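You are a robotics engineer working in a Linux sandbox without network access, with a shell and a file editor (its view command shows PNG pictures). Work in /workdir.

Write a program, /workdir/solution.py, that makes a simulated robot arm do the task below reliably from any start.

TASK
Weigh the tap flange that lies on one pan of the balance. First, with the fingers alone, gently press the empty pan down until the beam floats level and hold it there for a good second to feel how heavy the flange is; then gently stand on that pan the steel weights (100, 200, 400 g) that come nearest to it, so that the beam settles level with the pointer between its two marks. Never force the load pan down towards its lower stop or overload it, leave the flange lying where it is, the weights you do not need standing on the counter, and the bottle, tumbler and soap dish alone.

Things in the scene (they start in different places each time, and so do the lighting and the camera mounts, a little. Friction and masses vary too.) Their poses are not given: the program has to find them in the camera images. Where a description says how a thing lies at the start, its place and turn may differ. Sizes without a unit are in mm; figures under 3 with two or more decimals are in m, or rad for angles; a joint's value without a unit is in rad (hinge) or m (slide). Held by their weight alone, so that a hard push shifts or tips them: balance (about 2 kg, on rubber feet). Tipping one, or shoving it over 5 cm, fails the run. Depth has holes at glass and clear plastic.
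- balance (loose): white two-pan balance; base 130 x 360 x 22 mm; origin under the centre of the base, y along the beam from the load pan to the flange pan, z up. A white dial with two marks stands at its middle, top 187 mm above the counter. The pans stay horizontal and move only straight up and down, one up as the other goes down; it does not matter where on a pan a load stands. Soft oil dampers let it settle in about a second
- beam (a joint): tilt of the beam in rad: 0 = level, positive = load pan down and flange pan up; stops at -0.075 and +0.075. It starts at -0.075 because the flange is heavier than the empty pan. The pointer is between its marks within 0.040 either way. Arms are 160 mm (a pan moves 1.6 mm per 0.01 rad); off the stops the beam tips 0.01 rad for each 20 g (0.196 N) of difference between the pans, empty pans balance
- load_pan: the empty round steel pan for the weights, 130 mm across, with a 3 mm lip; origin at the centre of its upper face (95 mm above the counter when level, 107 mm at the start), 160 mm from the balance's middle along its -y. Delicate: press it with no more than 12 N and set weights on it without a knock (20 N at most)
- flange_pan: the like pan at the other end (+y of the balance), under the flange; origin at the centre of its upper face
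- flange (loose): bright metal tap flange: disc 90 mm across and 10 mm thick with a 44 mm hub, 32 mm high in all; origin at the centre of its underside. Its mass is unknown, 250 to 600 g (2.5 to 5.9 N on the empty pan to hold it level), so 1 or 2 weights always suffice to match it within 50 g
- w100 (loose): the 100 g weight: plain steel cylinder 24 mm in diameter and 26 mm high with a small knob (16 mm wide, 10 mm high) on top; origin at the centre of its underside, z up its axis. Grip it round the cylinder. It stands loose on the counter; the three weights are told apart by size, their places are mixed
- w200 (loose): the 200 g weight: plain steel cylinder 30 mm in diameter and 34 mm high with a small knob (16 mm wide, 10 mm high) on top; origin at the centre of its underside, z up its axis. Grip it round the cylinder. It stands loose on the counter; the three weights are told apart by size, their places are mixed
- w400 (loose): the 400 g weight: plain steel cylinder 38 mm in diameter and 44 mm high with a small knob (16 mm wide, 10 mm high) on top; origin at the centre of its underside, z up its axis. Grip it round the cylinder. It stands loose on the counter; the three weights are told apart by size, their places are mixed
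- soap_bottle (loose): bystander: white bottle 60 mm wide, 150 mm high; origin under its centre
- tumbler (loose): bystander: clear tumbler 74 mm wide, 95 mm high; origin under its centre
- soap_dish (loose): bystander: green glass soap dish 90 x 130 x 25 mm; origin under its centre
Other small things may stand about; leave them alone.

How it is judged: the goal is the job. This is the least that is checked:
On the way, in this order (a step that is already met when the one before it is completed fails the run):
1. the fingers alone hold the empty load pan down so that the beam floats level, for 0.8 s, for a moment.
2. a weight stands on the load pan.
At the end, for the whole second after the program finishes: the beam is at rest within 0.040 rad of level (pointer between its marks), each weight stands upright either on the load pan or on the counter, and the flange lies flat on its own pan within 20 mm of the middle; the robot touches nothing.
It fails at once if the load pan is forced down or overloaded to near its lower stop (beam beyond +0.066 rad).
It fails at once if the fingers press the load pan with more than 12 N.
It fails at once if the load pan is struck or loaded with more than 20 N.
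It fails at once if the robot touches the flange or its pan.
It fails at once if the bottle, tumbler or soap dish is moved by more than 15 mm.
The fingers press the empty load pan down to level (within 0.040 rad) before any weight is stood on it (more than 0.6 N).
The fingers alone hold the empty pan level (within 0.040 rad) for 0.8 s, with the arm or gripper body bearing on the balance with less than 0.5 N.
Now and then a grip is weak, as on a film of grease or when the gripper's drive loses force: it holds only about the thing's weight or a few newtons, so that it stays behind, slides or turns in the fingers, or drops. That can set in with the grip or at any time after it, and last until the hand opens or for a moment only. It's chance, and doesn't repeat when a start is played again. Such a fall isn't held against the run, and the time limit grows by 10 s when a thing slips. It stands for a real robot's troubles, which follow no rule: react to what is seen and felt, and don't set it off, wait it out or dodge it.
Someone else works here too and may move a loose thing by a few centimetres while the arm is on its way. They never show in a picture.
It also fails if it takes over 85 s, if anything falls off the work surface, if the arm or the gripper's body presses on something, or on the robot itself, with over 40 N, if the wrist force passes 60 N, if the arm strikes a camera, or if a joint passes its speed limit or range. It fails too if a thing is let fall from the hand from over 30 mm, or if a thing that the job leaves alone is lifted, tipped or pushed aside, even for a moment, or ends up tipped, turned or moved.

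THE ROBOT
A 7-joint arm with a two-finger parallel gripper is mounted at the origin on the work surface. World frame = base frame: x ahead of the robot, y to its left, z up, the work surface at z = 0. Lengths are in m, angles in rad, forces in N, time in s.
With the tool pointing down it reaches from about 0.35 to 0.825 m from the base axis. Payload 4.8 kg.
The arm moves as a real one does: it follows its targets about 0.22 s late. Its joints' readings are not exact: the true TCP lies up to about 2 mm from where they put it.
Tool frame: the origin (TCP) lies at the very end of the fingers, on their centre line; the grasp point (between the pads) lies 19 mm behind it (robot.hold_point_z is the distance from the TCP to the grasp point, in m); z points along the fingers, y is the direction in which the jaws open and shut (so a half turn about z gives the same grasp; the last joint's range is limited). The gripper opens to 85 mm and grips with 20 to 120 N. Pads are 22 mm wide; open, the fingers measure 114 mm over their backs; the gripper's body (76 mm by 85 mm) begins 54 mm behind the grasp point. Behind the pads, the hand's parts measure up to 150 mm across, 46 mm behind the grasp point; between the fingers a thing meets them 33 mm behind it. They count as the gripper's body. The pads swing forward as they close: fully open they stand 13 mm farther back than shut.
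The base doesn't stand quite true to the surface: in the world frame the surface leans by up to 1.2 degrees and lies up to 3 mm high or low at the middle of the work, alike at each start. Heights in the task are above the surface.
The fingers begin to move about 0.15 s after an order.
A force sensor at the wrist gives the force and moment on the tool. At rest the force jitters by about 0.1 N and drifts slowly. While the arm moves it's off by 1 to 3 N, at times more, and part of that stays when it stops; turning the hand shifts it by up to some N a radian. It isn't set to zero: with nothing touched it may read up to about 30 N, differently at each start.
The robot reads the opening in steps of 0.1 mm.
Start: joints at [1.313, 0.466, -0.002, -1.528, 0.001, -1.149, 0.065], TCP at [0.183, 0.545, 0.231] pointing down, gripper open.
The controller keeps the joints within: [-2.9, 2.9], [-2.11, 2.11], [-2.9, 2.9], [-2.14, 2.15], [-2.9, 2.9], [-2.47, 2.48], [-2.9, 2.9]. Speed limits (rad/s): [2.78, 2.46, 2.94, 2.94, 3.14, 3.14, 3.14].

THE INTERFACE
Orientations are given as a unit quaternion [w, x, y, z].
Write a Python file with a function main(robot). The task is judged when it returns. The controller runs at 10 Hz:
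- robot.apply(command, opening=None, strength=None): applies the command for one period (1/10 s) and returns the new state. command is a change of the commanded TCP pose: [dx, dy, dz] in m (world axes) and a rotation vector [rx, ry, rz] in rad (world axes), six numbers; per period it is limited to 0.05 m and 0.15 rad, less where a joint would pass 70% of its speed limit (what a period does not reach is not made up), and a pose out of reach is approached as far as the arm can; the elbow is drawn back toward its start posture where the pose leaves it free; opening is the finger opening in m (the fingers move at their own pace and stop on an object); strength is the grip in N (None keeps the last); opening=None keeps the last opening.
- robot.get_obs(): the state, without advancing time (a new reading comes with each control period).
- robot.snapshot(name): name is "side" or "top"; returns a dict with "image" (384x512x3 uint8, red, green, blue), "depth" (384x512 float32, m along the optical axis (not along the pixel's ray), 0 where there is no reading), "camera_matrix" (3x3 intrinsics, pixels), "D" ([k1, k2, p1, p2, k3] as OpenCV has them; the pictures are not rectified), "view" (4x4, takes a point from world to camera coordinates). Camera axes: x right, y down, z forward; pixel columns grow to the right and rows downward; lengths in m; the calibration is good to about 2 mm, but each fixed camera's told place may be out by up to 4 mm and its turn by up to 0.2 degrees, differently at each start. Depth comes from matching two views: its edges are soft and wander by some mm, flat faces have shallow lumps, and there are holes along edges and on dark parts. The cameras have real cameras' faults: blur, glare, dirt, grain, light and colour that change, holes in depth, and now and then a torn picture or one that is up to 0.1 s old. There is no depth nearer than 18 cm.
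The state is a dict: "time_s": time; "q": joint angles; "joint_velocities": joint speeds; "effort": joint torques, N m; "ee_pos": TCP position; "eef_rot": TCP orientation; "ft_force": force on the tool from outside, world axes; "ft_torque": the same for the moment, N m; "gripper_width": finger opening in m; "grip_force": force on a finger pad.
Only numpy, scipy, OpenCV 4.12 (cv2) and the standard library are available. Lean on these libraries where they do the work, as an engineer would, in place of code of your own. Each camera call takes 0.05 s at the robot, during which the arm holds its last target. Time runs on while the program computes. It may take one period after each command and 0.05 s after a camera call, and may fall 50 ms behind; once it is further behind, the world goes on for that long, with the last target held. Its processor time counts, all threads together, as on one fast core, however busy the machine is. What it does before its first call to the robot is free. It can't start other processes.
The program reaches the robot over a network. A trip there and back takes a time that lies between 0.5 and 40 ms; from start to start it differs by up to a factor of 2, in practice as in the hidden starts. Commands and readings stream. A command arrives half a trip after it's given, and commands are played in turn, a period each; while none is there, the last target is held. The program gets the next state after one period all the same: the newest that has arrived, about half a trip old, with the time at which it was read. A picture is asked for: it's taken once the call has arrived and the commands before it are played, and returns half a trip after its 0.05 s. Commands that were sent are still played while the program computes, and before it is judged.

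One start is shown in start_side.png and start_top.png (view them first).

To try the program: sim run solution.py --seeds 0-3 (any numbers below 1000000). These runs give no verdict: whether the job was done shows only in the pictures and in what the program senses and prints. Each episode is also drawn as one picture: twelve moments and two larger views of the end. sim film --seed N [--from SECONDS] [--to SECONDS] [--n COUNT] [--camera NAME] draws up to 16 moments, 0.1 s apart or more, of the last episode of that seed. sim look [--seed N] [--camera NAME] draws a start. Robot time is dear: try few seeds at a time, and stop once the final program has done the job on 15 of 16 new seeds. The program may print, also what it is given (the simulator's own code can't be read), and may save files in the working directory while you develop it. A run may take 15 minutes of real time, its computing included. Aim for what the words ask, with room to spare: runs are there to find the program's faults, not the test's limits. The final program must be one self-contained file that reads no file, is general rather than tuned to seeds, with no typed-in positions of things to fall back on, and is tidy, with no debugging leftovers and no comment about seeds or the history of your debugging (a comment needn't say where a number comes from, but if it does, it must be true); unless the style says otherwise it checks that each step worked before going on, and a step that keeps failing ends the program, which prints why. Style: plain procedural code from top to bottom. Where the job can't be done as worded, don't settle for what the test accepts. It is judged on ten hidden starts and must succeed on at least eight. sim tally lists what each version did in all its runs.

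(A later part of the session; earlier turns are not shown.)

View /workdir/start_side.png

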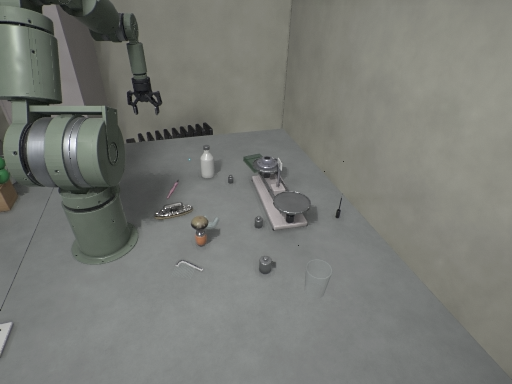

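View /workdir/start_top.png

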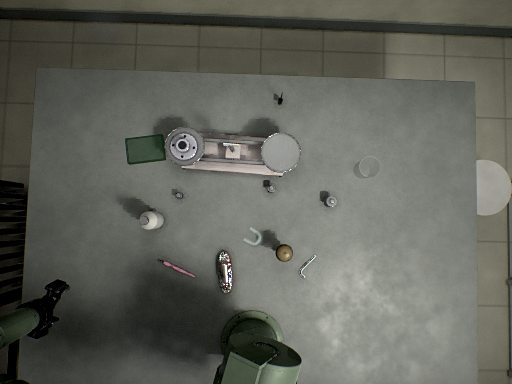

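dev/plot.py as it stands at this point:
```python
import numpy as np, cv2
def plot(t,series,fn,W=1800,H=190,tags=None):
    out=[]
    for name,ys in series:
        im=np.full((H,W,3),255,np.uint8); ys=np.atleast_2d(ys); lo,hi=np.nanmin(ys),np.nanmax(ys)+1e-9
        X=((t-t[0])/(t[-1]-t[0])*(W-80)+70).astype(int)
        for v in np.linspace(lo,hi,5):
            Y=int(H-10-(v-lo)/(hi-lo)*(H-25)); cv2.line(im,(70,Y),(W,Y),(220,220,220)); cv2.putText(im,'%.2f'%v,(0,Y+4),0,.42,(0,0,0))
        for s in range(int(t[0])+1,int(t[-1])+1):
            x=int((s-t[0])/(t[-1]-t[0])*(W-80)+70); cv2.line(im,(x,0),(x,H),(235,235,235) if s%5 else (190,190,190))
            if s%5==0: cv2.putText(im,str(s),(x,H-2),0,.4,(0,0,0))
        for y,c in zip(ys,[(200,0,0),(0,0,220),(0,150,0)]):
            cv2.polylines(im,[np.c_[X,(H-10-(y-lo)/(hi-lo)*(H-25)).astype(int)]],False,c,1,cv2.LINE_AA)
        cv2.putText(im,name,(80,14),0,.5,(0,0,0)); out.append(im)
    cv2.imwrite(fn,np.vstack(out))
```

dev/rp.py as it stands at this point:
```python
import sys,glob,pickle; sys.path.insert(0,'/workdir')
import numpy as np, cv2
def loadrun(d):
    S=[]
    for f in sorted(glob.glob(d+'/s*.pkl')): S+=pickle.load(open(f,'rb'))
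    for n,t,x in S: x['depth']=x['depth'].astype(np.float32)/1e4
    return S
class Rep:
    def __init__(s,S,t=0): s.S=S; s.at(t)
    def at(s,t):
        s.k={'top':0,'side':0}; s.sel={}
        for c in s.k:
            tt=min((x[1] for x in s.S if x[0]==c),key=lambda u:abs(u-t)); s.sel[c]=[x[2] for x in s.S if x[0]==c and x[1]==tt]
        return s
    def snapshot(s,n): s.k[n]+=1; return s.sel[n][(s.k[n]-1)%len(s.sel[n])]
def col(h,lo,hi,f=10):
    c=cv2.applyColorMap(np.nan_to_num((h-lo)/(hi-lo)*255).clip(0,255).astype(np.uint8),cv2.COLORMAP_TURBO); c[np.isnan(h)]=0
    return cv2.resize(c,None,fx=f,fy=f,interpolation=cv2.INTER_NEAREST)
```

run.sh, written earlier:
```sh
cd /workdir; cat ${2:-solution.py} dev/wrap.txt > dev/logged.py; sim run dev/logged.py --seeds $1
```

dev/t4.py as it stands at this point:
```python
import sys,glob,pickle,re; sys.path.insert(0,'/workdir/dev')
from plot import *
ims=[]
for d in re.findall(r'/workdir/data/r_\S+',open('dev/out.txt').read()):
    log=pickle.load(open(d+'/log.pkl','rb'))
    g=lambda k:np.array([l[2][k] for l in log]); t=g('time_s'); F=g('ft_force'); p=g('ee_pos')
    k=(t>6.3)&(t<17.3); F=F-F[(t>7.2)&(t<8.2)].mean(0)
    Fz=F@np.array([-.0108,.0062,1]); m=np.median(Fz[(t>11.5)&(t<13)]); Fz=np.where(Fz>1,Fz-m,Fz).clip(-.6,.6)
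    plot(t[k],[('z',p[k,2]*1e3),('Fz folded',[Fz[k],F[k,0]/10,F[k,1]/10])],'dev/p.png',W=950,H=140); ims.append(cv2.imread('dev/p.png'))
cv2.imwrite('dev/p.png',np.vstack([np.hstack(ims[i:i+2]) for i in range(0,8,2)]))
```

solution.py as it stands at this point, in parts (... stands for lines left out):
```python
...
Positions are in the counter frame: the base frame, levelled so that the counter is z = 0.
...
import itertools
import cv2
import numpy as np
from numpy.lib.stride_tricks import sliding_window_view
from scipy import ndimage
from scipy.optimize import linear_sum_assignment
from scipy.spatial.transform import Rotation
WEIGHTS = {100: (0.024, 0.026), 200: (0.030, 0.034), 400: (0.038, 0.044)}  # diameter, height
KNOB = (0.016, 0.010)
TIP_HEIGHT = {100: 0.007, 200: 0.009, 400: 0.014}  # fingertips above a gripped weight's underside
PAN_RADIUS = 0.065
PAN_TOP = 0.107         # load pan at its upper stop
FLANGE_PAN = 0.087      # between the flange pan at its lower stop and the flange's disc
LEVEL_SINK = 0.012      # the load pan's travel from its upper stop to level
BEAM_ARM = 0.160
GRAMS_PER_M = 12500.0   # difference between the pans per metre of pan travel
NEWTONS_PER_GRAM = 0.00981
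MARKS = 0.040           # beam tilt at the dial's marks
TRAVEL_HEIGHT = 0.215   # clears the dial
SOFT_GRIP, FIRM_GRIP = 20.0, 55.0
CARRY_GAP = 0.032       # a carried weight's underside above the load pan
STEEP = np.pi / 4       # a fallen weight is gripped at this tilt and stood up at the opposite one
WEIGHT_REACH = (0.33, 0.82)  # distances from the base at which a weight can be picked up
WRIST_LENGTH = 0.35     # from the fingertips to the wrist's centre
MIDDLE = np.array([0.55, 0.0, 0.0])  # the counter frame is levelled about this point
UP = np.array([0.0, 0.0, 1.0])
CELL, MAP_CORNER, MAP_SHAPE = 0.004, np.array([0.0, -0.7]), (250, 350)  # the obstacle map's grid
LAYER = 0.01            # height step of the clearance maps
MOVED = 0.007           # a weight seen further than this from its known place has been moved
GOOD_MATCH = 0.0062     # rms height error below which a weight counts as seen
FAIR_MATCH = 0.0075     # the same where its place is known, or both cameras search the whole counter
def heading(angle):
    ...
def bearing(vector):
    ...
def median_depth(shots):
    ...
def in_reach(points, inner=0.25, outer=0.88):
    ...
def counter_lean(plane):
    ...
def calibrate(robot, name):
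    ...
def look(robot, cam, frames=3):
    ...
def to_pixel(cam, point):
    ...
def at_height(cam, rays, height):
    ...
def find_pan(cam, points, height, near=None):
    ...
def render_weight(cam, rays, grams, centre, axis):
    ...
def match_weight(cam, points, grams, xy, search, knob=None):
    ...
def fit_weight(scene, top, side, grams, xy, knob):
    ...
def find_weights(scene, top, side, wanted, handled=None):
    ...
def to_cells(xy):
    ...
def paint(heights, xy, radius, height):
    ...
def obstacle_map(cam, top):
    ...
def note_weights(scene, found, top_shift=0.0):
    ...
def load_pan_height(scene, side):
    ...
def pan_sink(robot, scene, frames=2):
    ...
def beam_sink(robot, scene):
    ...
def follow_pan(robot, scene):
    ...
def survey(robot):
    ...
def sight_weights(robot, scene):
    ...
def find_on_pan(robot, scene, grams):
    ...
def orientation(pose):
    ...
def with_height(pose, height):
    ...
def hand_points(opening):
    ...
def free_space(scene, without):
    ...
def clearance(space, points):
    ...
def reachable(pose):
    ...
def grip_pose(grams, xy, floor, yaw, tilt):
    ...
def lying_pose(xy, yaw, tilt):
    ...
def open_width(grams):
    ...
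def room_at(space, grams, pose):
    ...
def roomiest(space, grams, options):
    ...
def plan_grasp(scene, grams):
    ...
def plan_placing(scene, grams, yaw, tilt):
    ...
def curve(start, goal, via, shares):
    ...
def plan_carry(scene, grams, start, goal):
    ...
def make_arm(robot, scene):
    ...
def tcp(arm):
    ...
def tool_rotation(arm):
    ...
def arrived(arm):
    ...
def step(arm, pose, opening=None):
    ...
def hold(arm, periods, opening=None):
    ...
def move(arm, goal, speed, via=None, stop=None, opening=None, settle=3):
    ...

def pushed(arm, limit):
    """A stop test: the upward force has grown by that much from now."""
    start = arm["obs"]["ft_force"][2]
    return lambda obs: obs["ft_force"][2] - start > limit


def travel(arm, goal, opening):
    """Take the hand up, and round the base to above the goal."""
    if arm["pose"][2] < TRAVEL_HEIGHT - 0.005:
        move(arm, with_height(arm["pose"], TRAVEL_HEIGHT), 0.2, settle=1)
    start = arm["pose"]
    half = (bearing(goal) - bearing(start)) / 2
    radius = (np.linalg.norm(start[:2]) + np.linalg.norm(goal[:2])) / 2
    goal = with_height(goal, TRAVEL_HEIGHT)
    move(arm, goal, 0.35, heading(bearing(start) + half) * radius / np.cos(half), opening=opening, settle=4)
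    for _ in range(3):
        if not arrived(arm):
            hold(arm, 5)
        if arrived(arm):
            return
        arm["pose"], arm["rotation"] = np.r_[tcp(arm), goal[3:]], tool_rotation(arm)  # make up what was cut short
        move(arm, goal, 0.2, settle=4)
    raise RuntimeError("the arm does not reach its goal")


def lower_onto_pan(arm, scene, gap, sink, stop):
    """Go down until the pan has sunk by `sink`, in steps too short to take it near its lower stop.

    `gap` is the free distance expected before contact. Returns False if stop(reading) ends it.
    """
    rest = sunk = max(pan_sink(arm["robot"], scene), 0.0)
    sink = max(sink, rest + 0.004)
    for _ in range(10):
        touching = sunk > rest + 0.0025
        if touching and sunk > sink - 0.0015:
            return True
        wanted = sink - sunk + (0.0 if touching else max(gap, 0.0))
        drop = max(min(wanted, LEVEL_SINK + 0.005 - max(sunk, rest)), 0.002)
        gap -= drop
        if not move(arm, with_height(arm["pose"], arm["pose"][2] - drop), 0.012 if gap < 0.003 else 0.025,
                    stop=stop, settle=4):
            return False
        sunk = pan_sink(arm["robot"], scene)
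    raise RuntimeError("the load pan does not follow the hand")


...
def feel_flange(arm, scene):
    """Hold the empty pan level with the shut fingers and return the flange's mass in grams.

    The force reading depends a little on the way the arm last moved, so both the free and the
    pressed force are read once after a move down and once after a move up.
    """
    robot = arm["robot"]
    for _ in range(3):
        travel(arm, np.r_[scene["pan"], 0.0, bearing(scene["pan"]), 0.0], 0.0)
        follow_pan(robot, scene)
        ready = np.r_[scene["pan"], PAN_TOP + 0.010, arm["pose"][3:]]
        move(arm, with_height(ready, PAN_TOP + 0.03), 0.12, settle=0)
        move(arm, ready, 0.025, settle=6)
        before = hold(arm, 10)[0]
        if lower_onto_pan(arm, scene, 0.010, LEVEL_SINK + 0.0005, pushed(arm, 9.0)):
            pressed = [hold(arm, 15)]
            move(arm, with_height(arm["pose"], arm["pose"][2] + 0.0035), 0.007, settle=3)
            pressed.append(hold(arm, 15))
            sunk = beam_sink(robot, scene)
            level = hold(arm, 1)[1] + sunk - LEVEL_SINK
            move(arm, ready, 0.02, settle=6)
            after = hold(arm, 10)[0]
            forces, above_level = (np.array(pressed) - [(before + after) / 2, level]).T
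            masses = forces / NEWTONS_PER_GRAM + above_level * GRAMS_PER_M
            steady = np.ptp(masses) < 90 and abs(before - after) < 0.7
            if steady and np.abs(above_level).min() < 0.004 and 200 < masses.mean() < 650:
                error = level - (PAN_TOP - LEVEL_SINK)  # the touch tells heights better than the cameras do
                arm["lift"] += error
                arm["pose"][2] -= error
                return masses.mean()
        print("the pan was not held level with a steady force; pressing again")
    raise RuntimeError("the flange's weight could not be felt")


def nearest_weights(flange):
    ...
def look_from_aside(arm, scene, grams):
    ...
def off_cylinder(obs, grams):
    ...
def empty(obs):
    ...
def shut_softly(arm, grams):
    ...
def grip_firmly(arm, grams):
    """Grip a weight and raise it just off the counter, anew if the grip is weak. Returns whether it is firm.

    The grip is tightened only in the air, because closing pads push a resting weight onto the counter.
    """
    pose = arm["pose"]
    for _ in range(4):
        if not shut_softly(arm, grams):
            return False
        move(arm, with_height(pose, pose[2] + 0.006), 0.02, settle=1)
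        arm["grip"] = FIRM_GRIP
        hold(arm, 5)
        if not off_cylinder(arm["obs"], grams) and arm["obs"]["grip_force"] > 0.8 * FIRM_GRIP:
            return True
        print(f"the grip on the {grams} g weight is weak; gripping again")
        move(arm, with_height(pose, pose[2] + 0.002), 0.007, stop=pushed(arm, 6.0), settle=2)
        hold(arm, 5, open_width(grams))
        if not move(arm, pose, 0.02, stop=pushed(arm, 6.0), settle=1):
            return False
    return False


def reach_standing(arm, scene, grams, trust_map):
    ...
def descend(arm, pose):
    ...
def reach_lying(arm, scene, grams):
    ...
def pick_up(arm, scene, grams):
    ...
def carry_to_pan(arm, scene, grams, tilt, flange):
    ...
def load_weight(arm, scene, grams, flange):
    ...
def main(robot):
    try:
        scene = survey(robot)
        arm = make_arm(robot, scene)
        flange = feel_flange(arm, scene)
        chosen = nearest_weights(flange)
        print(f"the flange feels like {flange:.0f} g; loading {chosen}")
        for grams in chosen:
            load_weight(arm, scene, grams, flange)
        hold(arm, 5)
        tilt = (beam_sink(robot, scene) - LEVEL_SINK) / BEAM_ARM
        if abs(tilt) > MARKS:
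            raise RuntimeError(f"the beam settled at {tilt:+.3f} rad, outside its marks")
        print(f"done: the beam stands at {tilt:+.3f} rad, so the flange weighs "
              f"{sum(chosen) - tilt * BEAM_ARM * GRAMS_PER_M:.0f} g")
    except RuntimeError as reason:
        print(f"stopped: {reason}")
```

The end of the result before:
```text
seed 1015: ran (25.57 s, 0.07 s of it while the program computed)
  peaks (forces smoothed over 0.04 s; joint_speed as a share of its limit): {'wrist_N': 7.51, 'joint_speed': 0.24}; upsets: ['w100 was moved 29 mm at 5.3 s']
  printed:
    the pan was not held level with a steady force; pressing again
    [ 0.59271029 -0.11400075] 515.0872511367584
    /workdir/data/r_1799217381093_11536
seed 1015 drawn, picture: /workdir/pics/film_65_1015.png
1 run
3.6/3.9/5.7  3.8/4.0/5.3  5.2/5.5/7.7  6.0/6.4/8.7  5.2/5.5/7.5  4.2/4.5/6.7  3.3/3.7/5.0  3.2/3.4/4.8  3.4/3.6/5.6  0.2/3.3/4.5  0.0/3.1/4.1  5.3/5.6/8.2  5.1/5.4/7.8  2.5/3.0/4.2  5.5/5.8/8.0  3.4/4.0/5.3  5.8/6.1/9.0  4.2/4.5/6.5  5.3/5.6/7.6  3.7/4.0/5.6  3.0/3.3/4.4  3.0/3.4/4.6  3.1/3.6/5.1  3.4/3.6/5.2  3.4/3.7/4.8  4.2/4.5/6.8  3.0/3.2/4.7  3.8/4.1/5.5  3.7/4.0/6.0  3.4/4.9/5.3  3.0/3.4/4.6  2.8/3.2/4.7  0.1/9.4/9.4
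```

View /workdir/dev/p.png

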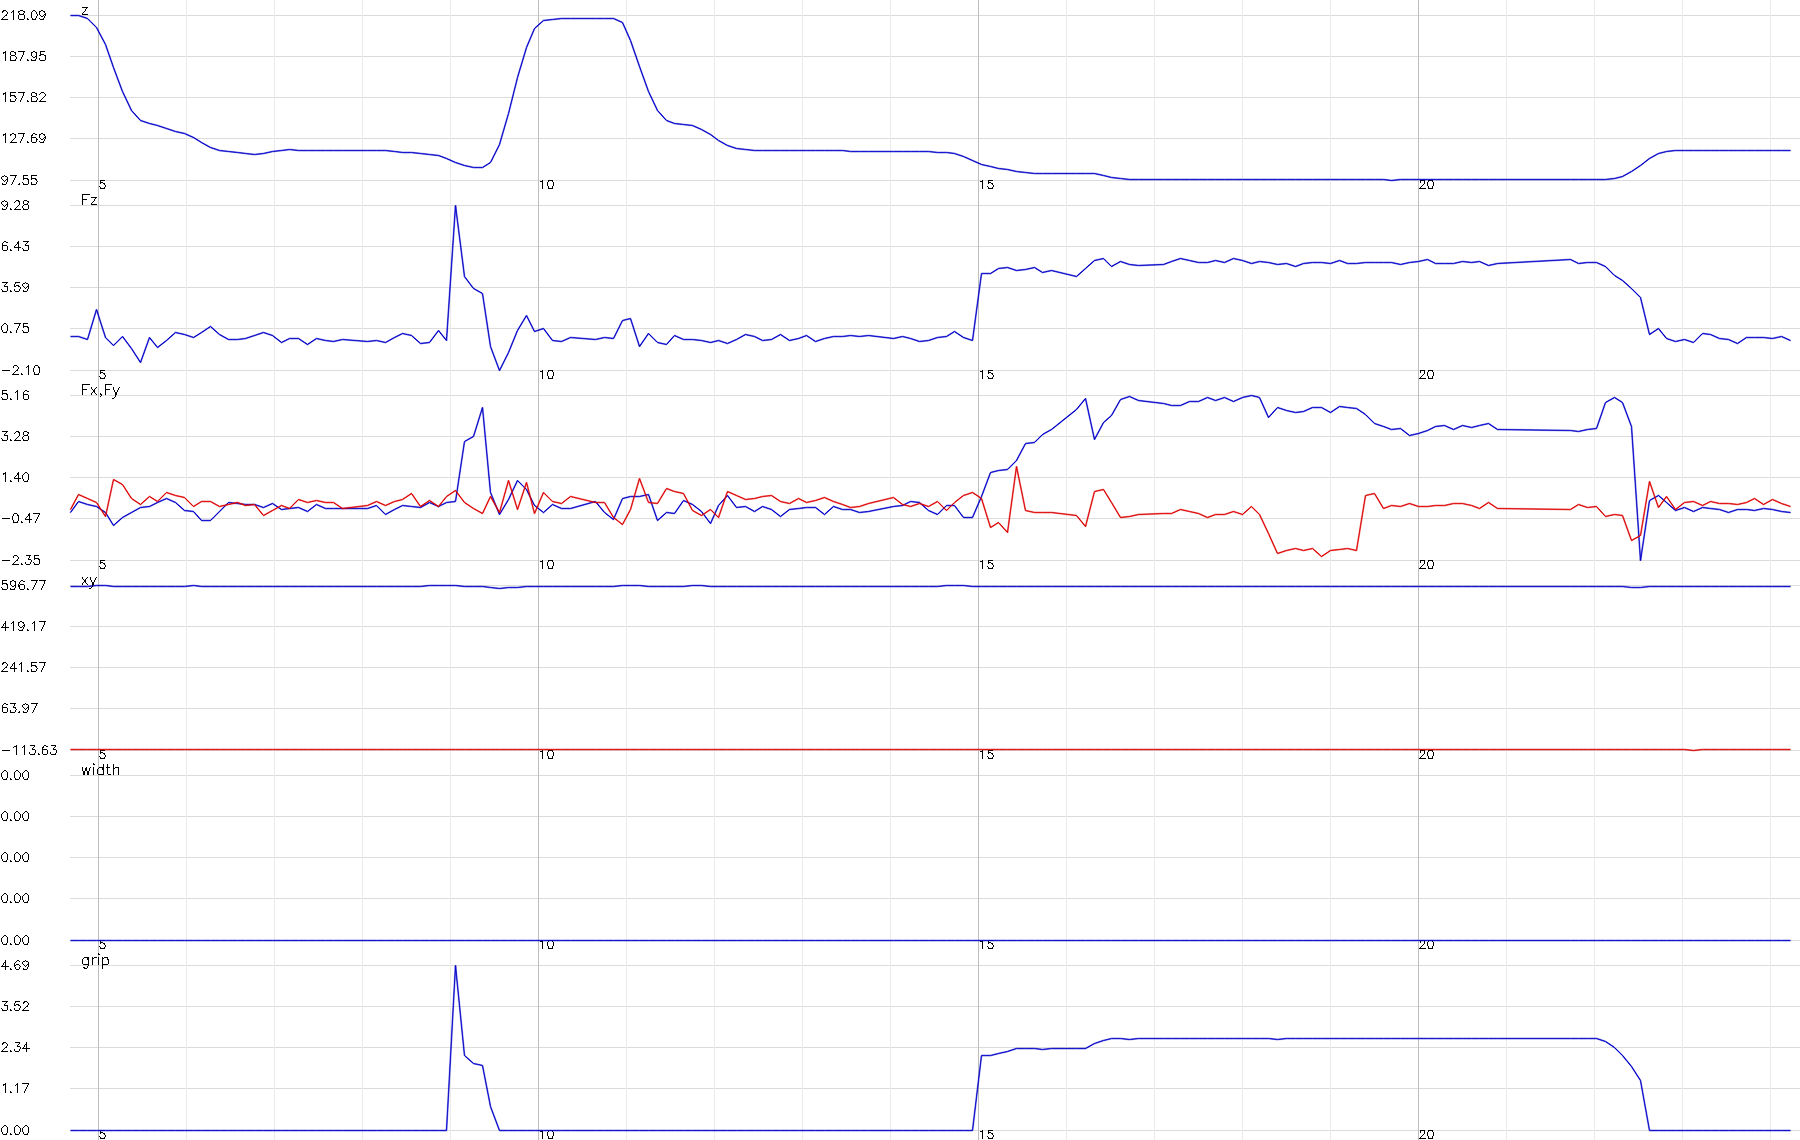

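```bash
cd /workdir; python3 - <<'E'
s=open('/workdir/solution.py').read()
def rep(a,b):
    global s
    assert s.count(a)==1,(a,s.count(a)); s=s.replace(a,b)
rep('''        if not move(arm, with_height(arm["pose"], arm["pose"][2] - drop), 0.012 if gap < 0.003 else 0.025,
                    stop=stop, settle=4):
''','''        speed = 0.006 if gap < 0.003 and not touching else 0.018  # slowest where contact is due, to avoid a knock
        if not move(arm, with_height(arm["pose"], arm["pose"][2] - drop), speed, stop=stop, settle=4):
''')
rep('''        hold(arm, 5)
        tilt = (beam''','''        tilt = (beam''')
open('/workdir/solution.py','w').write(s)
E
cp solution.py dev/exp3.py; cat >> dev/exp3.py <<'E'

def main(robot):
    scene = survey(robot); arm = make_arm(robot, scene); print(scene['pan'], feel_flange(arm, scene))
E
bash dev/run.sh 1015,1011 dev/exp3.py | grep -v drawn; python3 - <<'E'
import pickle,numpy as np,glob
for d in sorted(glob.glob('/workdir/data/r_*'))[-10:]:
    log=pickle.load(open(d+'/log.pkl','rb'))
    g=lambda k:np.array([l[2][k] for l in log]); t=g('time_s'); F=g('ft_force')[:,2]; z=g('ee_pos')[:,2]
    F=F-F[(t>7.2)&(t<8.1)].mean(0); i=np.flatnonzero((t>8)&(F>1))[0]
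    print('contact speeds mm/s',np.round(-np.diff(z[i-4:i+2])*1e4), 'Fmax %.1f'%F[(t>8)&(t<17)].max())
E
```

```text
seed 1015: ran (21.02 s, 0.08 s of it while the program computed)
  peaks (forces smoothed over 0.04 s; joint_speed as a share of its limit): {'wrist_N': 8.15, 'joint_speed': 0.24}; upsets: ['w100 was moved 29 mm at 5.3 s']
  printed:
    [ 0.59271029 -0.11400075] 535.0757211454452
    /workdir/data/r_1799217443600_12924
seed 1011: ran (20.82 s, 0.09 s of it while the program computed)
  peaks (forces smoothed over 0.04 s; joint_speed as a share of its limit): {'wrist_N': 9.27, 'joint_speed': 0.24}
  printed:
    [ 0.57068087 -0.09523895] 623.9259974407566
    /workdir/data/r_1799217443029_12926
2 run
contact speeds mm/s [ 8. 20. 30. 27. 19.] Fmax 4.5
contact speeds mm/s [26. 32. 26. 14.  7.] Fmax 3.2
contact speeds mm/s [ 6.  7.  9. 21. 30.] Fmax 4.1
contact speeds mm/s [ 6.  7. 14. 27. 29.] Fmax 4.0
contact speeds mm/s [ 7.  9. 21. 29. 26.] Fmax 4.9
contact speeds mm/s [19. 31. 31. 21. 10.] Fmax 3.4
contact speeds mm/s [ 7. 14. 27. 30. 24.] Fmax 3.2
contact speeds mm/s [ 6.  7. 18. 29. 27.] Fmax 9.4
contact speeds mm/s [ 9. 16. 18. 13.  8.] Fmax 6.6
contact speeds mm/s [ 4.  7. 16. 18. 14.] Fmax 5.7
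```

```bash
cd /workdir; cat > dev/t12.py <<'E'
import sys,glob,pickle,re; sys.path.insert(0,'/workdir/dev')
from plot import *
ims=[]
for d in sorted(glob.glob('/workdir/data/r_*'))[-int(sys.argv[1]):]:
    log=pickle.load(open(d+'/log.pkl','rb'))
    g=lambda k:np.array([l[2][k] for l in log]); t=g('time_s'); F=g('ft_force'); p=g('ee_pos'); c=np.cumsum([l[0][2] for l in log]); c+=p[0,2]
    k=t>t[-1]-13.5; Fz=F@np.array([-.0108,.0062,1]); Fz=(Fz-np.median(Fz[k&(Fz<Fz[k].min()+1.5)]))/.00981; z0=p[k,2].min(); M=Fz+(p[:,2]-z0)*12500; m=np.median(M[k&(Fz>150)])
    plot(t[k],[('z',[((p[k,2]-z0)*1e3).clip(-3,24),((c[k]-z0)*1e3).clip(-3,24)]),('g folded %.0f'%m,[np.where(Fz>150,M-m,Fz).clip(-50,50)[k],(F[k,0]-F[k,0][0])*8])],'dev/p.png',H=190); ims.append(cv2.imread('dev/p.png'))
cv2.imwrite('dev/p.png',np.vstack(ims))
E
python3 dev/t12.py 3
```

View /workdir/dev/p.png

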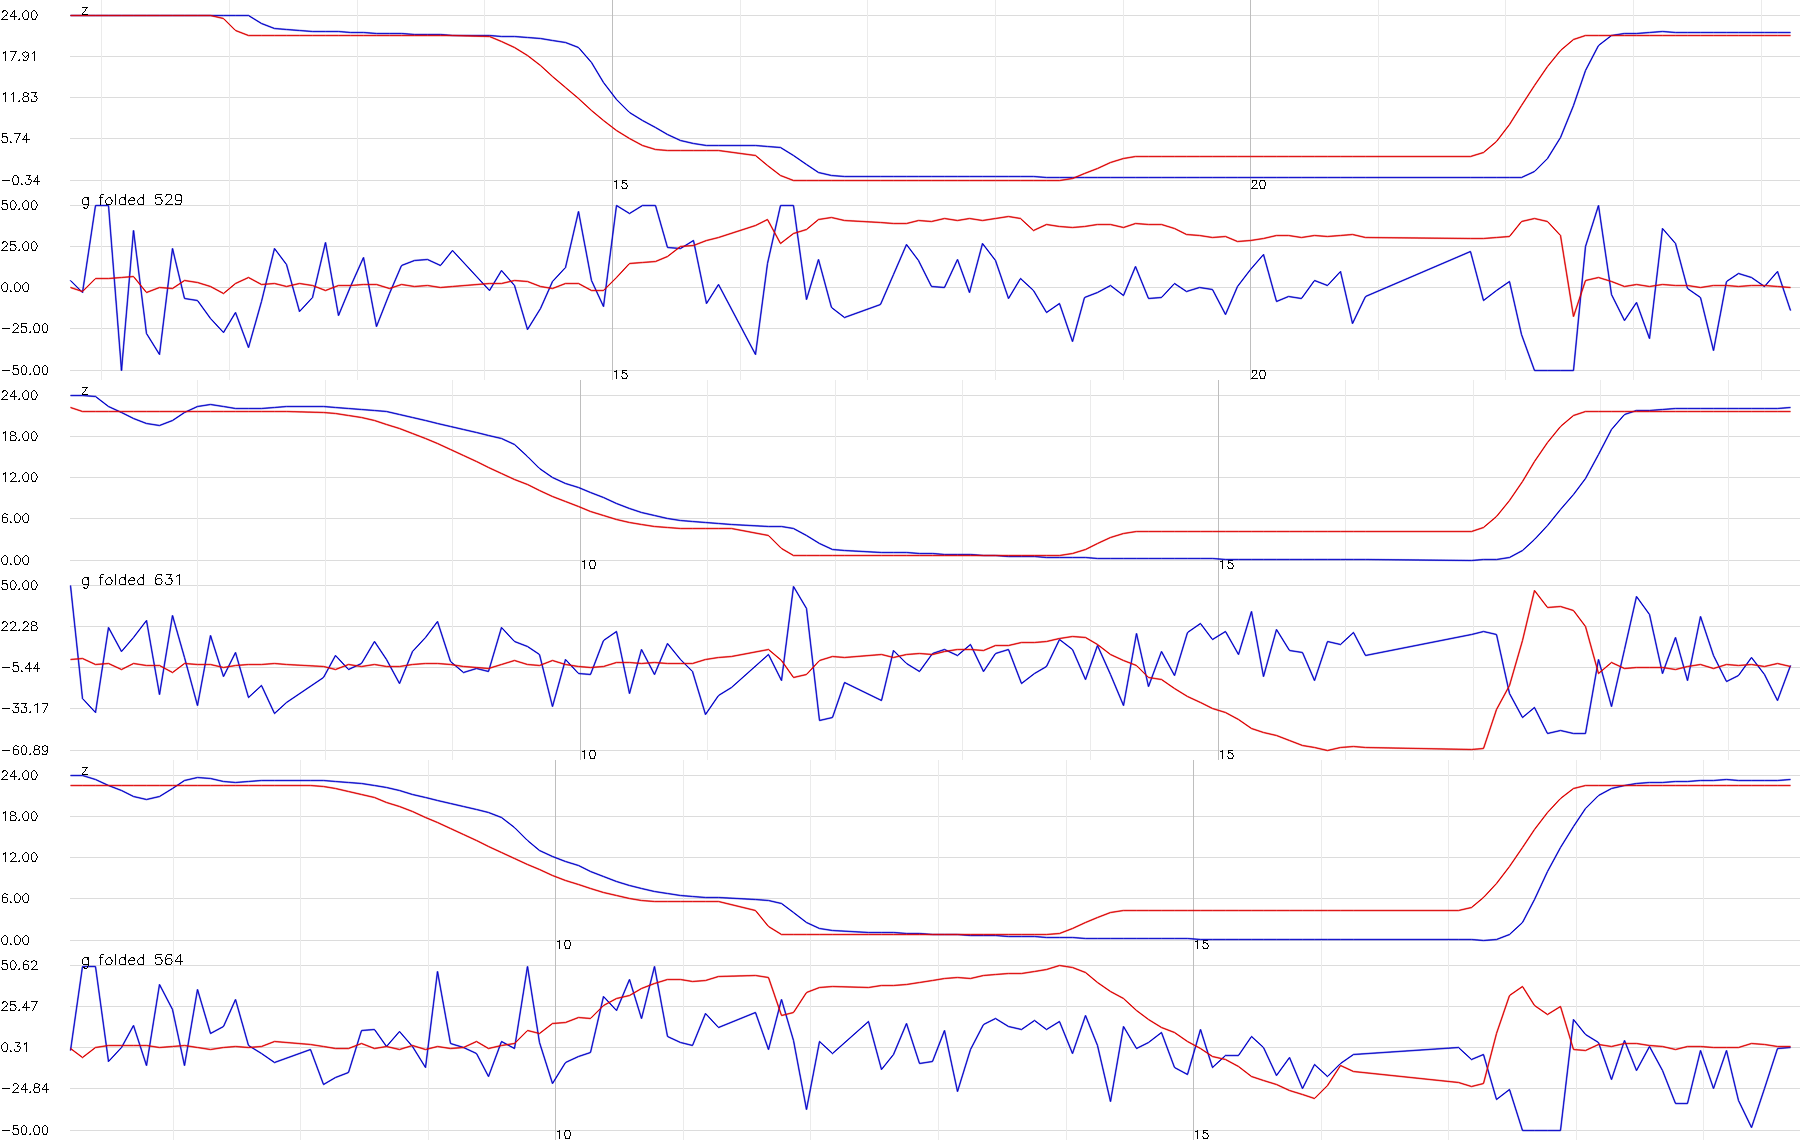

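```bash
cd /workdir; python3 - <<'E'
s=open('/workdir/solution.py').read()
def rep(a,b):
    global s
    assert s.count(a)==1,(a,s.count(a)); s=s.replace(a,b)
rep('''        move(arm, with_height(ready, PAN_TOP + 0.03), 0.12, settle=0)
        move(arm, ready, 0.025, settle=6)
''','''        move(arm, with_height(ready, PAN_TOP + 0.022), 0.09, settle=6)
        move(arm, ready, 0.012, settle=3)
''')
rep('LEVEL_SINK + 0.0005, pushed','LEVEL_SINK + 0.001, pushed')
rep('''            move(arm, with_height(arm["pose"], arm["pose"][2] + 0.0035), 0.007, settle=3)
            pressed.append(hold(arm, 15))
''','''            ease_up(arm)
            pressed.append(hold(arm, 12))
''')
rep('''def travel(''','''def ease_up(arm):
    """Raise the target until the sticky joints give and the fingertips have just risen."""
    start = tcp(arm)[2]
    for _ in range(12):
        step(arm, with_height(arm["pose"], arm["pose"][2] + 0.0006))
        if tcp(arm)[2] > start + 0.0005:
            break
    hold(arm, 4)


def travel(''')
rep('move(arm, ready, 0.02, settle=6)','move(arm, ready, 0.02, settle=5)')
open('/workdir/solution.py','w').write(s)
E
cp solution.py dev/exp3.py; cat >> dev/exp3.py <<'E'

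def main(robot):
    scene = survey(robot); arm = make_arm(robot, scene); print(feel_flange(arm, scene))
E
bash dev/run.sh 1015,1011,1009,1003,1012 dev/exp3.py | grep -v drawn; python3 dev/t12.py 4; python3 - <<'E'
import pickle,numpy as np,glob
for d in sorted(glob.glob('/workdir/data/r_*'))[-5:]:
    log=pickle.load(open(d+'/log.pkl','rb'))
    g=lambda k:np.array([l[2][k] for l in log]); t=g('time_s'); F=g('ft_force')[:,2]; z=g('ee_pos')[:,2]
    F=F-F[(t>7.5)&(t<8.4)].mean(0); i=np.flatnonzero((t>8)&(F>1))[0]
    print('contact speeds mm/s',np.round(-np.diff(z[i-4:i+2])*1e4), 'Fmax %.1f'%F[(t>8)&(t<17)].max())
E
```

View /workdir/dev/p.png

```text
seed 1015: ran (21.9 s, 0.07 s of it while the program computed)
  peaks (forces smoothed over 0.04 s; joint_speed as a share of its limit): {'wrist_N': 7.74, 'joint_speed': 0.24}; upsets: ['w100 was moved 29 mm at 5.5 s']
  printed:
    527.8276532709617
    /workdir/data/r_1799217522093_15773
seed 1011: ran (21.71 s, 0.07 s of it while the program computed)
  peaks (forces smoothed over 0.04 s; joint_speed as a share of its limit): {'wrist_N': 8.03, 'joint_speed': 0.24}
  printed:
    611.4335024575321
    /workdir/data/r_1799217522113_15775
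seed 1009: ran (22.4 s, 0.07 s of it while the program computed)
  peaks (forces smoothed over 0.04 s; joint_speed as a share of its limit): {'wrist_N': 8.5, 'joint_speed': 0.24}
  printed:
    572.0554247516179
    /workdir/data/r_1799217523283_15779
seed 1003: ran (21.27 s, 0.07 s of it while the program computed)
  peaks (forces smoothed over 0.04 s; joint_speed as a share of its limit): {'wrist_N': 6.67, 'joint_speed': 0.25}; upsets: ['w100 was moved 34 mm at 3.6 s']
  printed:
    456.9516776413724
    /workdir/data/r_1799217524507_15776
seed 1012: ran (23.22 s, 0.08 s of it while the program computed)
  peaks (forces smoothed over 0.04 s; joint_speed as a share of its limit): {'wrist_N': 4.21, 'joint_speed': 0.25}
  printed:
    291.3315768900525
    /workdir/data/r_1799217549720_19566
5 run
contact speeds mm/s [ 9. 17. 19. 13.  8.] Fmax 5.9
contact speeds mm/s [13. 19. 17. 11.  7.] Fmax 6.4
contact speeds mm/s [ 9. 18. 21. 14.  8.] Fmax 6.1
contact speeds mm/s [20. 19. 13.  7.  5.] Fmax 5.0
contact speeds mm/s [4. 6. 7. 6. 5.] Fmax 3.3
```

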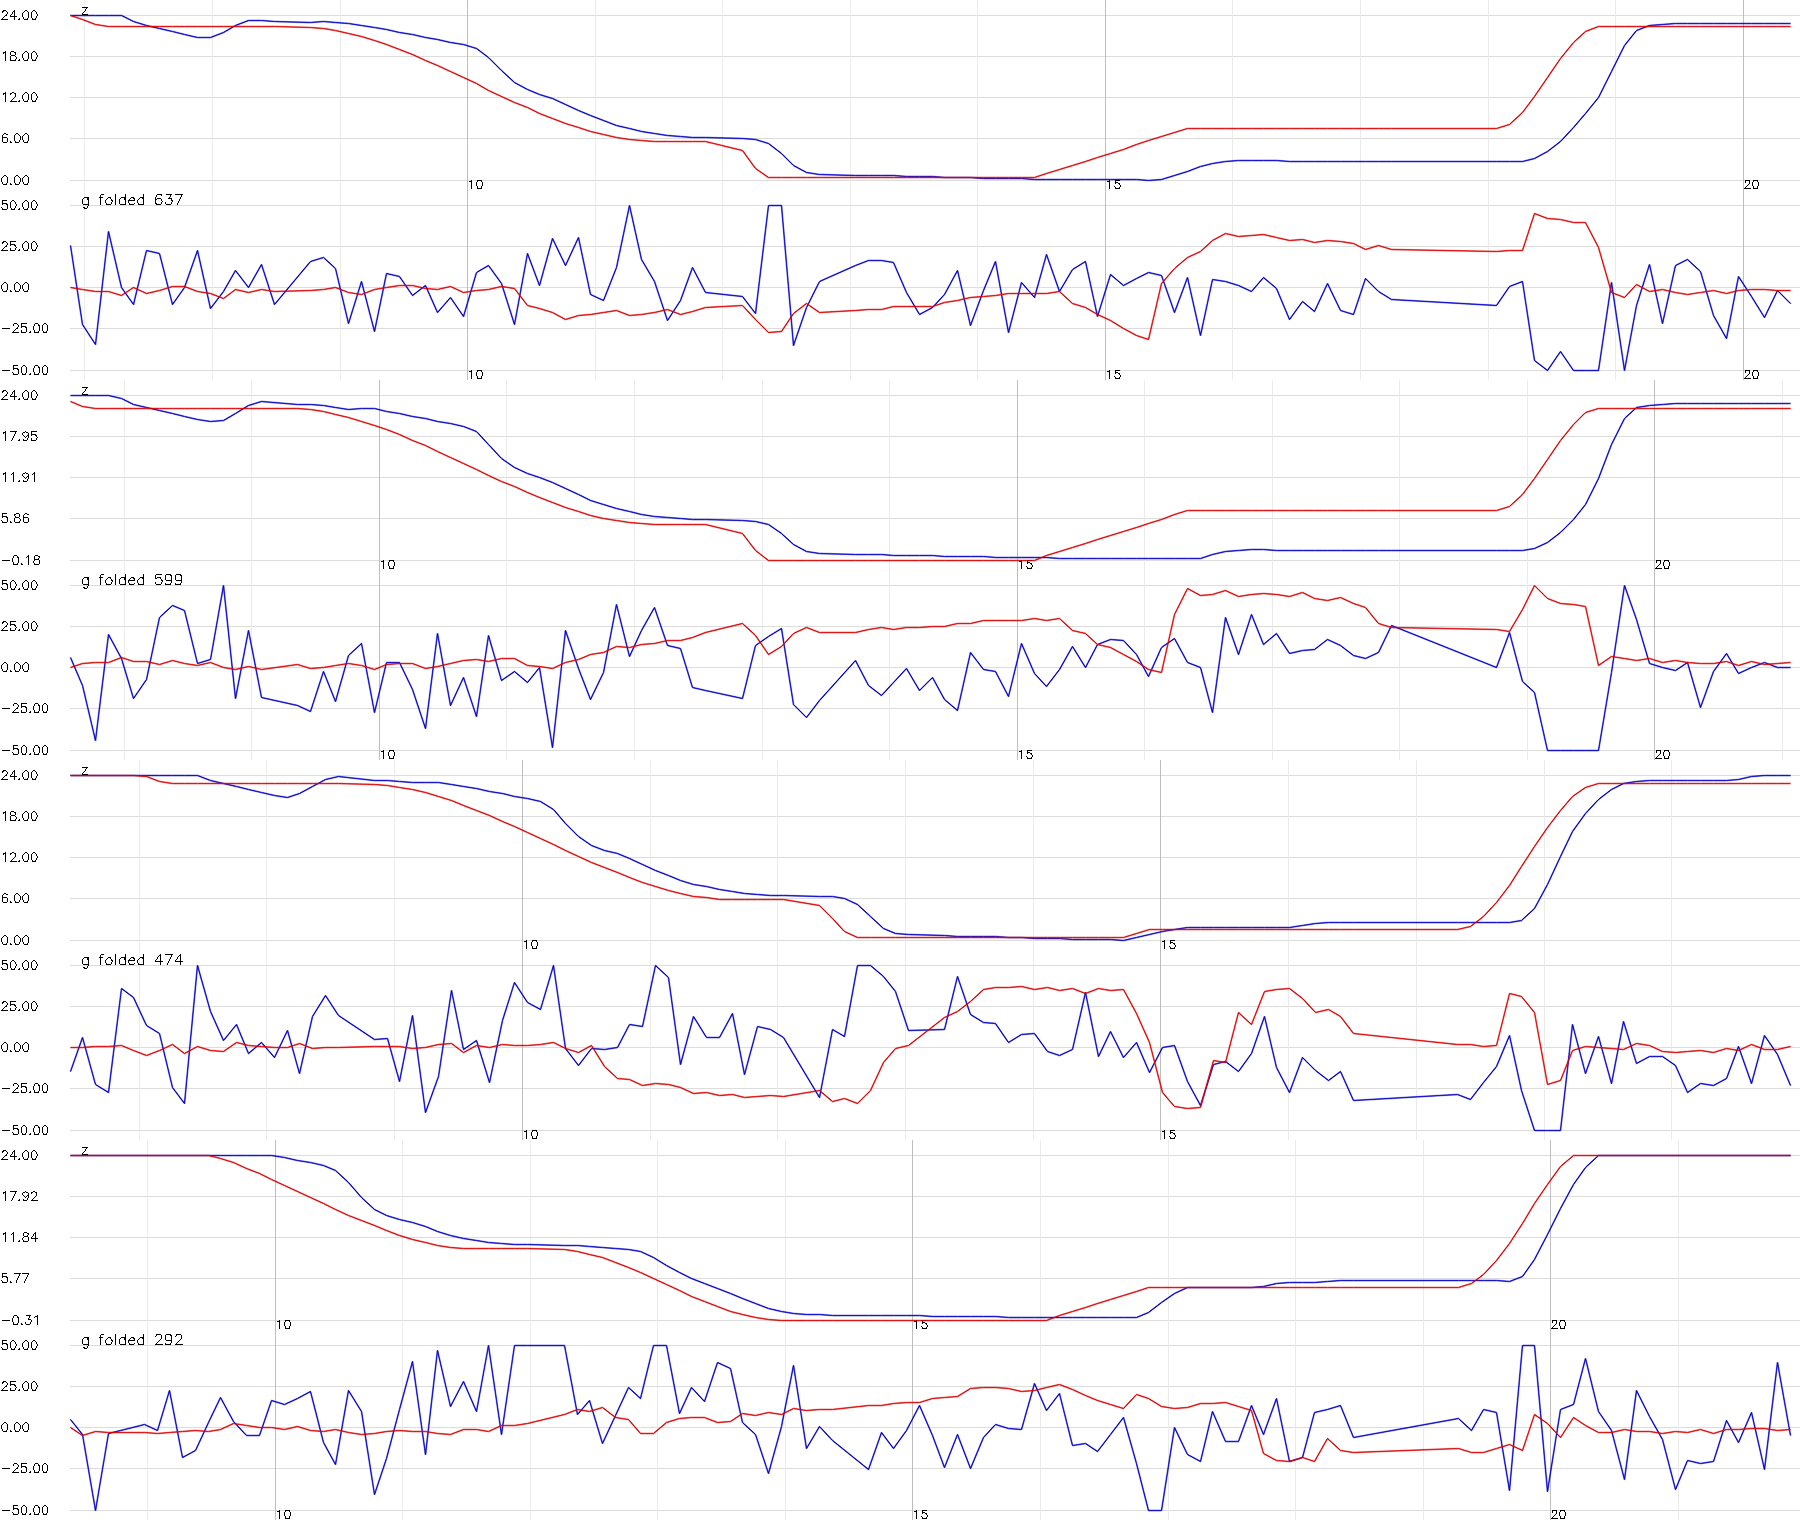

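```bash
cd /workdir; awk 'length>120' solution.py; sim run solution.py --seeds 2000-2007 | grep -v drawn
```

```text
seed 2000: ran (63.16 s, 0.17 s of it while the program computed)
  peaks (forces smoothed over 0.04 s; joint_speed as a share of its limit): {'wrist_N': 16.08, 'joint_speed': 0.25}; upsets: ['w100 was moved 18 mm at 13.3 s']
  printed:
    the flange feels like 319 g; loading (100, 200)
    done: the beam stands at -0.005 rad, so the flange weighs 311 g
seed 2001: ran (68.04 s, 0.15 s of it while the program computed)
  peaks (forces smoothed over 0.04 s; joint_speed as a share of its limit): {'wrist_N': 10.82, 'joint_speed': 0.28}
  printed:
    the flange feels like 537 g; loading (100, 400)
    the grip on the 100 g weight is weak; gripping again
    the grip on the 100 g weight is weak; gripping again
    done: the beam stands at -0.020 rad, so the flange weighs 540 g
seed 2002: ran (61.53 s, 0.21 s of it while the program computed)
  peaks (forces smoothed over 0.04 s; joint_speed as a share of its limit): {'wrist_N': 11.27, 'joint_speed': 0.27}
  printed:
    the flange feels like 319 g; loading (100, 200)
    done: the beam stands at -0.003 rad, so the flange weighs 305 g
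seed 2003: ran (61.96 s, 0.16 s of it while the program computed)
  peaks (forces smoothed over 0.04 s; joint_speed as a share of its limit): {'wrist_N': 12.97, 'joint_speed': 0.38}
  printed:
    the flange feels like 347 g; loading (100, 200)
    done: the beam stands at -0.017 rad, so the flange weighs 333 g
seed 2004: ran (44.8 s, 0.13 s of it while the program computed)
  peaks (forces smoothed over 0.04 s; joint_speed as a share of its limit): {'wrist_N': 32.62, 'joint_speed': 0.25}
  printed:
    the flange feels like 374 g; loading (400,)
    done: the beam stands at +0.024 rad, so the flange weighs 353 g
seed 2005: ran (64.65 s, 0.12 s of it while the program computed)
  peaks (forces smoothed over 0.04 s; joint_speed as a share of its limit): {'wrist_N': 16.26, 'joint_speed': 0.37}
  printed:
    the flange feels like 565 g; loading (200, 400)
    done: the beam stands at +0.019 rad, so the flange weighs 562 g
seed 2006: ran (21.71 s, 0.13 s of it while the program computed)
  peaks (forces smoothed over 0.04 s; joint_speed as a share of its limit): {'wrist_N': 7.26, 'joint_speed': 0.24}; upsets: ['w100 was moved 24 mm at 3.7 s']
  printed:
    the flange feels like 534 g; loading (100, 400)
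    stopped: there is no room for the hand at the 100 g weight
seed 2007: ran (69.23 s, 0.16 s of it while the program computed)
  peaks (forces smoothed over 0.04 s; joint_speed as a share of its limit): {'wrist_N': 4.24, 'joint_speed': 0.3}; upsets: ['w100 was moved 34 mm at 22.4 s']
  printed:
    the flange feels like 286 g; loading (100, 200)
    a weight has moved; planning the grasp again
    done: the beam stands at +0.011 rad, so the flange weighs 277 g
8 run
```

```bash
cd /workdir; bash dev/run.sh 2006 | tee dev/out.txt; cat > dev/t13.py <<'E'
import sys,re; sys.path.insert(0,'/workdir/dev')
from rp import *
from solution import *
d=re.search(r'/workdir/data/r_\S+',open('dev/out.txt').read())[0]
S=loadrun(d); r=Rep(S); sc=survey(r); print(sc['counter'],sc['pan'],sc['beam']); im0=r.sel['top'][0]['image']; old=sc['counter'][100].copy()
r.at(99); print(sight_weights(r,sc),sc['counter']); xy=sc['counter'][100]; sp=free_space(sc,100)
i,j=to_cells(xy); H=sc['obstacles'].copy(); print((H[i-10:i+12,j-12:j+13]*1e3).astype(int))
a=col(H[i-35:i+35,j-35:j+35],0,.12,8); cv2.circle(a,(35*8+4,35*8+4),24,(255,255,255),1)
p,q=to_pixel(sc['top'],np.r_[xy,.02]); u,v=to_pixel(sc['side'],np.r_[xy,.02]); im=[x['image'] for x in r.sel['side'] if x['image'] is not None][0]
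cv2.imwrite('dev/p.png',np.hstack([a[::-1,::-1],cv2.resize(im0[p-40:p+40,q-40:q+40,::-1],(560,560)),cv2.resize(im[u-40:u+40,v-40:v+40,::-1],(560,560))]))
E
python3 -c "import numpy as np; np.set_printoptions(linewidth=200); exec(open('dev/t13.py').read())"
```

View /workdir/dev/p.png

```text
seed 2006: ran (62.0 s, 0.2 s of it while the program computed)
  peaks (forces smoothed over 0.04 s; joint_speed as a share of its limit): {'wrist_N': 10.26, 'joint_speed': 0.33}; upsets: ['w100 was moved 24 mm at 3.7 s']
  printed:
    the flange feels like 542 g; loading (100, 400)
    done: the beam stands at -0.013 rad, so the flange weighs 525 g
    /workdir/data/r_1799217864224_25904
seed 2006 drawn, picture: /workdir/pics/film_81_2006.png
1 run
{100: array([ 0.44442987, -0.13854578], dtype=float32), 200: array([ 0.42008376, -0.06739157], dtype=float32), 400: array([0.37261665, 0.20535558], dtype=float32)} [ 0.55604941 -0.11611331] 1.5183799262416433
{200: np.float32(0.00058796734)} {100: array([ 0.44442987, -0.13854578], dtype=float32), 200: array([ 0.42034745, -0.06752158], dtype=float32), 400: array([0.37261665, 0.20535558], dtype=float32)}
[[ 0  0  0  0  0  0  0  2  4  5  5  5  4  4  3  3  3  3  3  3  4  3  3  3  3]
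 [ 0  0  0  0  0  0  0  2  2  2  3  4  4  4  3  3  2  2  2  2  2  2  2  3  0]
 [ 0  0  2  0  0  0  1  2  2  2  2  4  4  4  4  4  2  2  2  2  2  2  2  3  0]
 [ 0  0  2  3  2  2  2  2  2  2  2  2  2  4  2  2  2  2  2  2  2  2  2  3  0]
 [ 0  0  2  3  3  2  2  2  2  2  2  2  0  4  2  2  2  3  2  2  2  2  2  0  0]
 [ 0  0  2  3  4  3  3  2  2  0  0  0  0  0  0  0  2  2  1  1  1  2  2  2  0]
 [ 0  3  3  3  3  3  3  2  0  0  0  0  0  0  0  0  0  1  1  1  1  2  0  0  0]
 [ 3  3  3  3  3  3  3  0  0  0  0  0  0  0  0  0  0  0  1  1  1  2  0  0  0]
 [ 1  1  2  3  3  3  3  0  0  0  0  0  0  0  0  0  0  0  0  0  0  2  0  0  0]
 [ 1  1  2  3  3  3  3  0  0  0  0  0  0  0  0  0  0  0  0  0  0  1  1  2  0]
 [ 1  1  2  3  1  1  0  0  0  0  0  0  0  0  0  0  0  0  0  0  0  1  1  2  0]
 [ 1  1  2  2  1  1  1  0  0  0  0  0  0  0  0  0  0  0  0  0  0  0  0  0  1]
 [ 1  1  2  2  1  1  1  0  0  0  0  0  0  0  0  0  0  0  0  0  0  0  0  0  0]
 [ 2  2  2  2  1  1  1  0  0  0  0  0  0  0  0  0  0  0  0  0  0  0  0  0  0]
 [ 3  3  3  3  3  3  0  0  0  0  0  0  0  0  0  0  0  0  0  0  0  0  0  0  0]
 [ 1  1  2  2  2  0  0  0  0  0  0  0  0  0  0  0  0  0  0  0  0  0  0  0  0]
 [ 1  1  2  1  1  0  0  0  0  0  0  1  0  0  0  0  0  0  0  0  0  0  0  0  0]
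 [ 0  0  0  1  1  0  0  0  0  0  0  1  2  0  0  0  0  0  0  0  0  0  0  0  0]
 [ 0  0  0  0  1  1  0  0  0  0  1  1  3  0  0  0  0  0  0  0  0  0  0  0  0]
 [ 0  0  0  0  1  2  0  0  0  0  1  3  3  3  2  0  0  0  4  4  4  2  0  0  0]
 [ 0  0  0  0  1  1  0  0  0  0  4  4 19 28 30 25 22 11 11 10  8  8  6  2  2]
 [ 0  0  0  0  0  1  2  2  2  8 30 40 44 44 69 69 77 41 41 37 37 28 23 18  9]]
```

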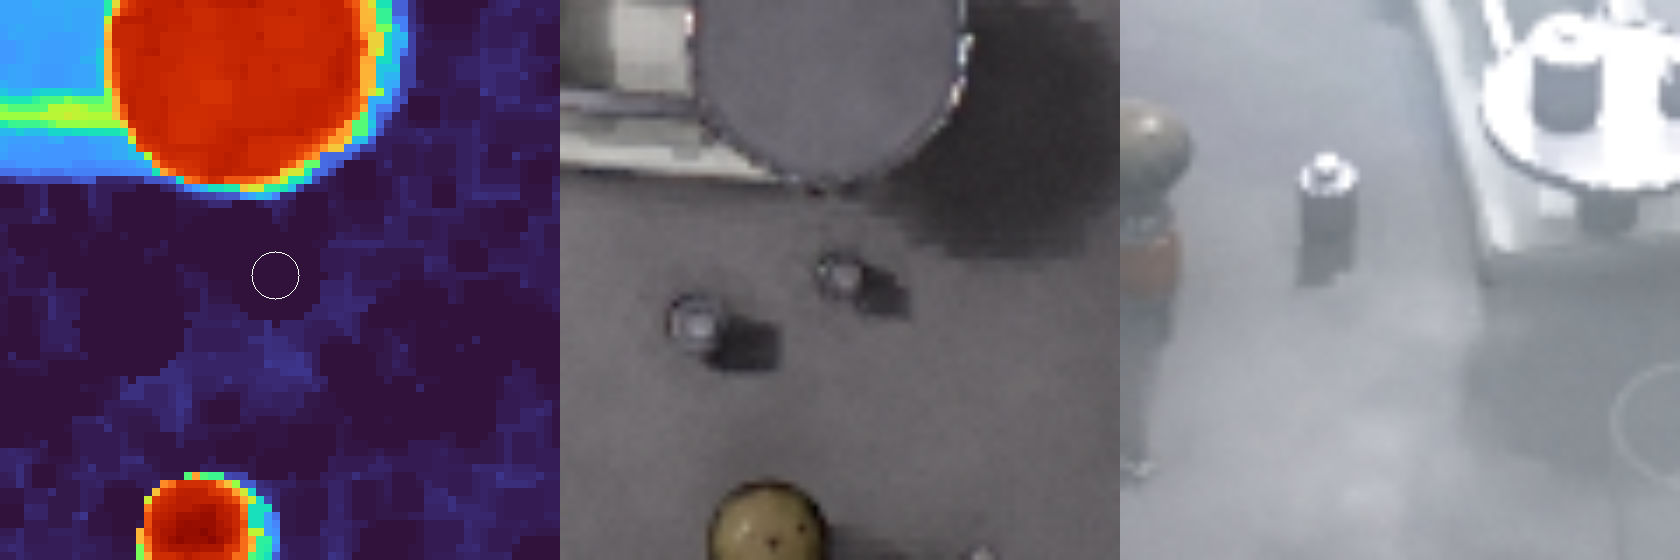

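```bash
cd /workdir; cat > dev/t14.py <<'E'
import sys,re; sys.path.insert(0,'/workdir/dev')
from rp import *
from solution import *
import solution
np.set_printoptions(linewidth=220,precision=3,suppress=True)
d='/workdir/data/r_1799217864224_25904'
S=loadrun(d); r=Rep(S); sc=survey(r); ts=sorted({x[1] for x in S if x[0]=='side'}); print(ts)
r.at(min(t for t in ts if t>19.5)); print(sight_weights(r,sc),sc['counter'],np.linalg.norm(sc['counter'][100]-sc['pan'])); xy=sc['counter'][100]; sp=free_space(sc,100); print(plan_grasp(sc,100))
print(np.arange(-100,101,10))
for tilt in range(-40,41,10):
    P=[grip_pose(100,xy,0,bearing(xy)+np.radians(t),np.radians(tilt)) for t in range(-100,101,10)]
    print('%3d'%tilt,' '.join('%3.0f%s'%(1e3*clearance(sp,p[:3]+orientation(p).apply(hand_points(.06))),' ' if reachable(p) else 'x') for p in P))
E
python3 dev/t14.py; cp solution.py dev/exp4.py; cat >> dev/exp4.py <<'E'

def main(robot):
    scene = survey(robot); arm = make_arm(robot, scene); b = -0.85
    travel(arm, np.r_[heading(b)*.47, 0, b, 0], .06); move(arm, with_height(arm['pose'], .02), .12)
    for t in (-8,-12,-16,-20,-24):
        p = arm['pose'].copy(); p[4] = np.radians(t); move(arm, p, .05, settle=10)
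        print(t, round(.47+.35*np.sin(p[4]),3), np.round((tcp(arm)-p[:3])*1e3,1), round((tool_rotation(arm)*arm['rotation'].inv()).magnitude(),3), np.round(arm['obs']['q'],2))
E
sim run dev/exp4.py --seeds 2006
```

```text
[0, 4.2333, 8.3917, 11.75, 12.6083, 16.9667, 20.0, 23.5083, 30.5417, 30.9, 32.4583, 35.8167, 37.875, 41.1833, 49.925, 50.2917, 51.8583, 55.225, 56.8917, 57.6583, 59.725]
{100: np.float32(0.02538653), 200: np.float32(0.0013675768), 400: np.float32(0.0012875089)} {100: array([ 0.462, -0.121], dtype=float32), 200: array([ 0.42 , -0.068], dtype=float32), 400: array([0.372, 0.206], dtype=float32)} 0.0936785436237704
[ 0.463 -0.121  0.008 -0.081 -0.175]
[-100  -90  -80  -70  -60  -50  -40  -30  -20  -10    0   10   20   30   40   50   60   70   80   90  100]
-40   0    0    0    0    0    0x   0x   0x   0x   0x   0x   0x   0x   0x   0x   0x   0    0    0    0    0 
-30   0    0    0    0    0    0x   0x   0x   0x   0x   0x   0x   0x   0x   0x   0x   0    0    0    0    0 
-20   0    0    0    0    0    0    0x   0x   0x   4x   0x   0x   0x   0x   0x   0    0    0    0    0    0 
-10   0    0    0    0    0    0    0    0    0    0    0    4    0    0    0    0    0    0    0    0    0 
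  0   0    0    0    0    0    0    0    0    0    0    0    0    0    0    0    0    0    0    0    0    0 
 10   0    0    0    0    0    0    0    0    0    0    0    0    0    0    0    0    0    0    0    0    0 
 20   0    0    0    0    0    0    0    0    0    0    0    0    0    0    0    0    0    0    0    0    0 
 30   0    0    0    0    0    0    0    0    0    0    0    0    0    0    0    0    0    0    0    0    0 
 40   0    0    0    0    0    0    0    0    0    0    0    0    0    0    0    0    0    0    0    0    0 
seed 2006: ran (14.26 s, 0.07 s of it while the program computed)
  peaks (forces smoothed over 0.04 s; joint_speed as a share of its limit): {'wrist_N': 1.0, 'joint_speed': 0.31}; upsets: ['w100 was moved 24 mm at 4.0 s']
  printed:
    -8 0.421 [-0.4  0.5 -0.1] 0.001 [-0.62  0.6  -0.18 -2.07  0.29 -0.34 -0.19]
    -12 0.397 [0.6 0.1 1.3] 0.003 [-0.63  0.58 -0.17 -2.13  0.35 -0.22 -0.25]
    -16 0.374 [0.9 1.3 0.3] 0.019 [-0.62  0.58 -0.2  -2.14  0.57 -0.18 -0.47]
    -20 0.35 [ 0.2  3.  -0.4] 0.06 [-0.62  0.58 -0.22 -2.14  0.77 -0.16 -0.69]
    -24 0.328 [-2.5  6.2 -1.6] 0.111 [-0.63  0.59 -0.24 -2.14  0.97 -0.17 -0.91]
seed 2006 drawn, picture: /workdir/pics/film_82_2006.png
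1 run
```

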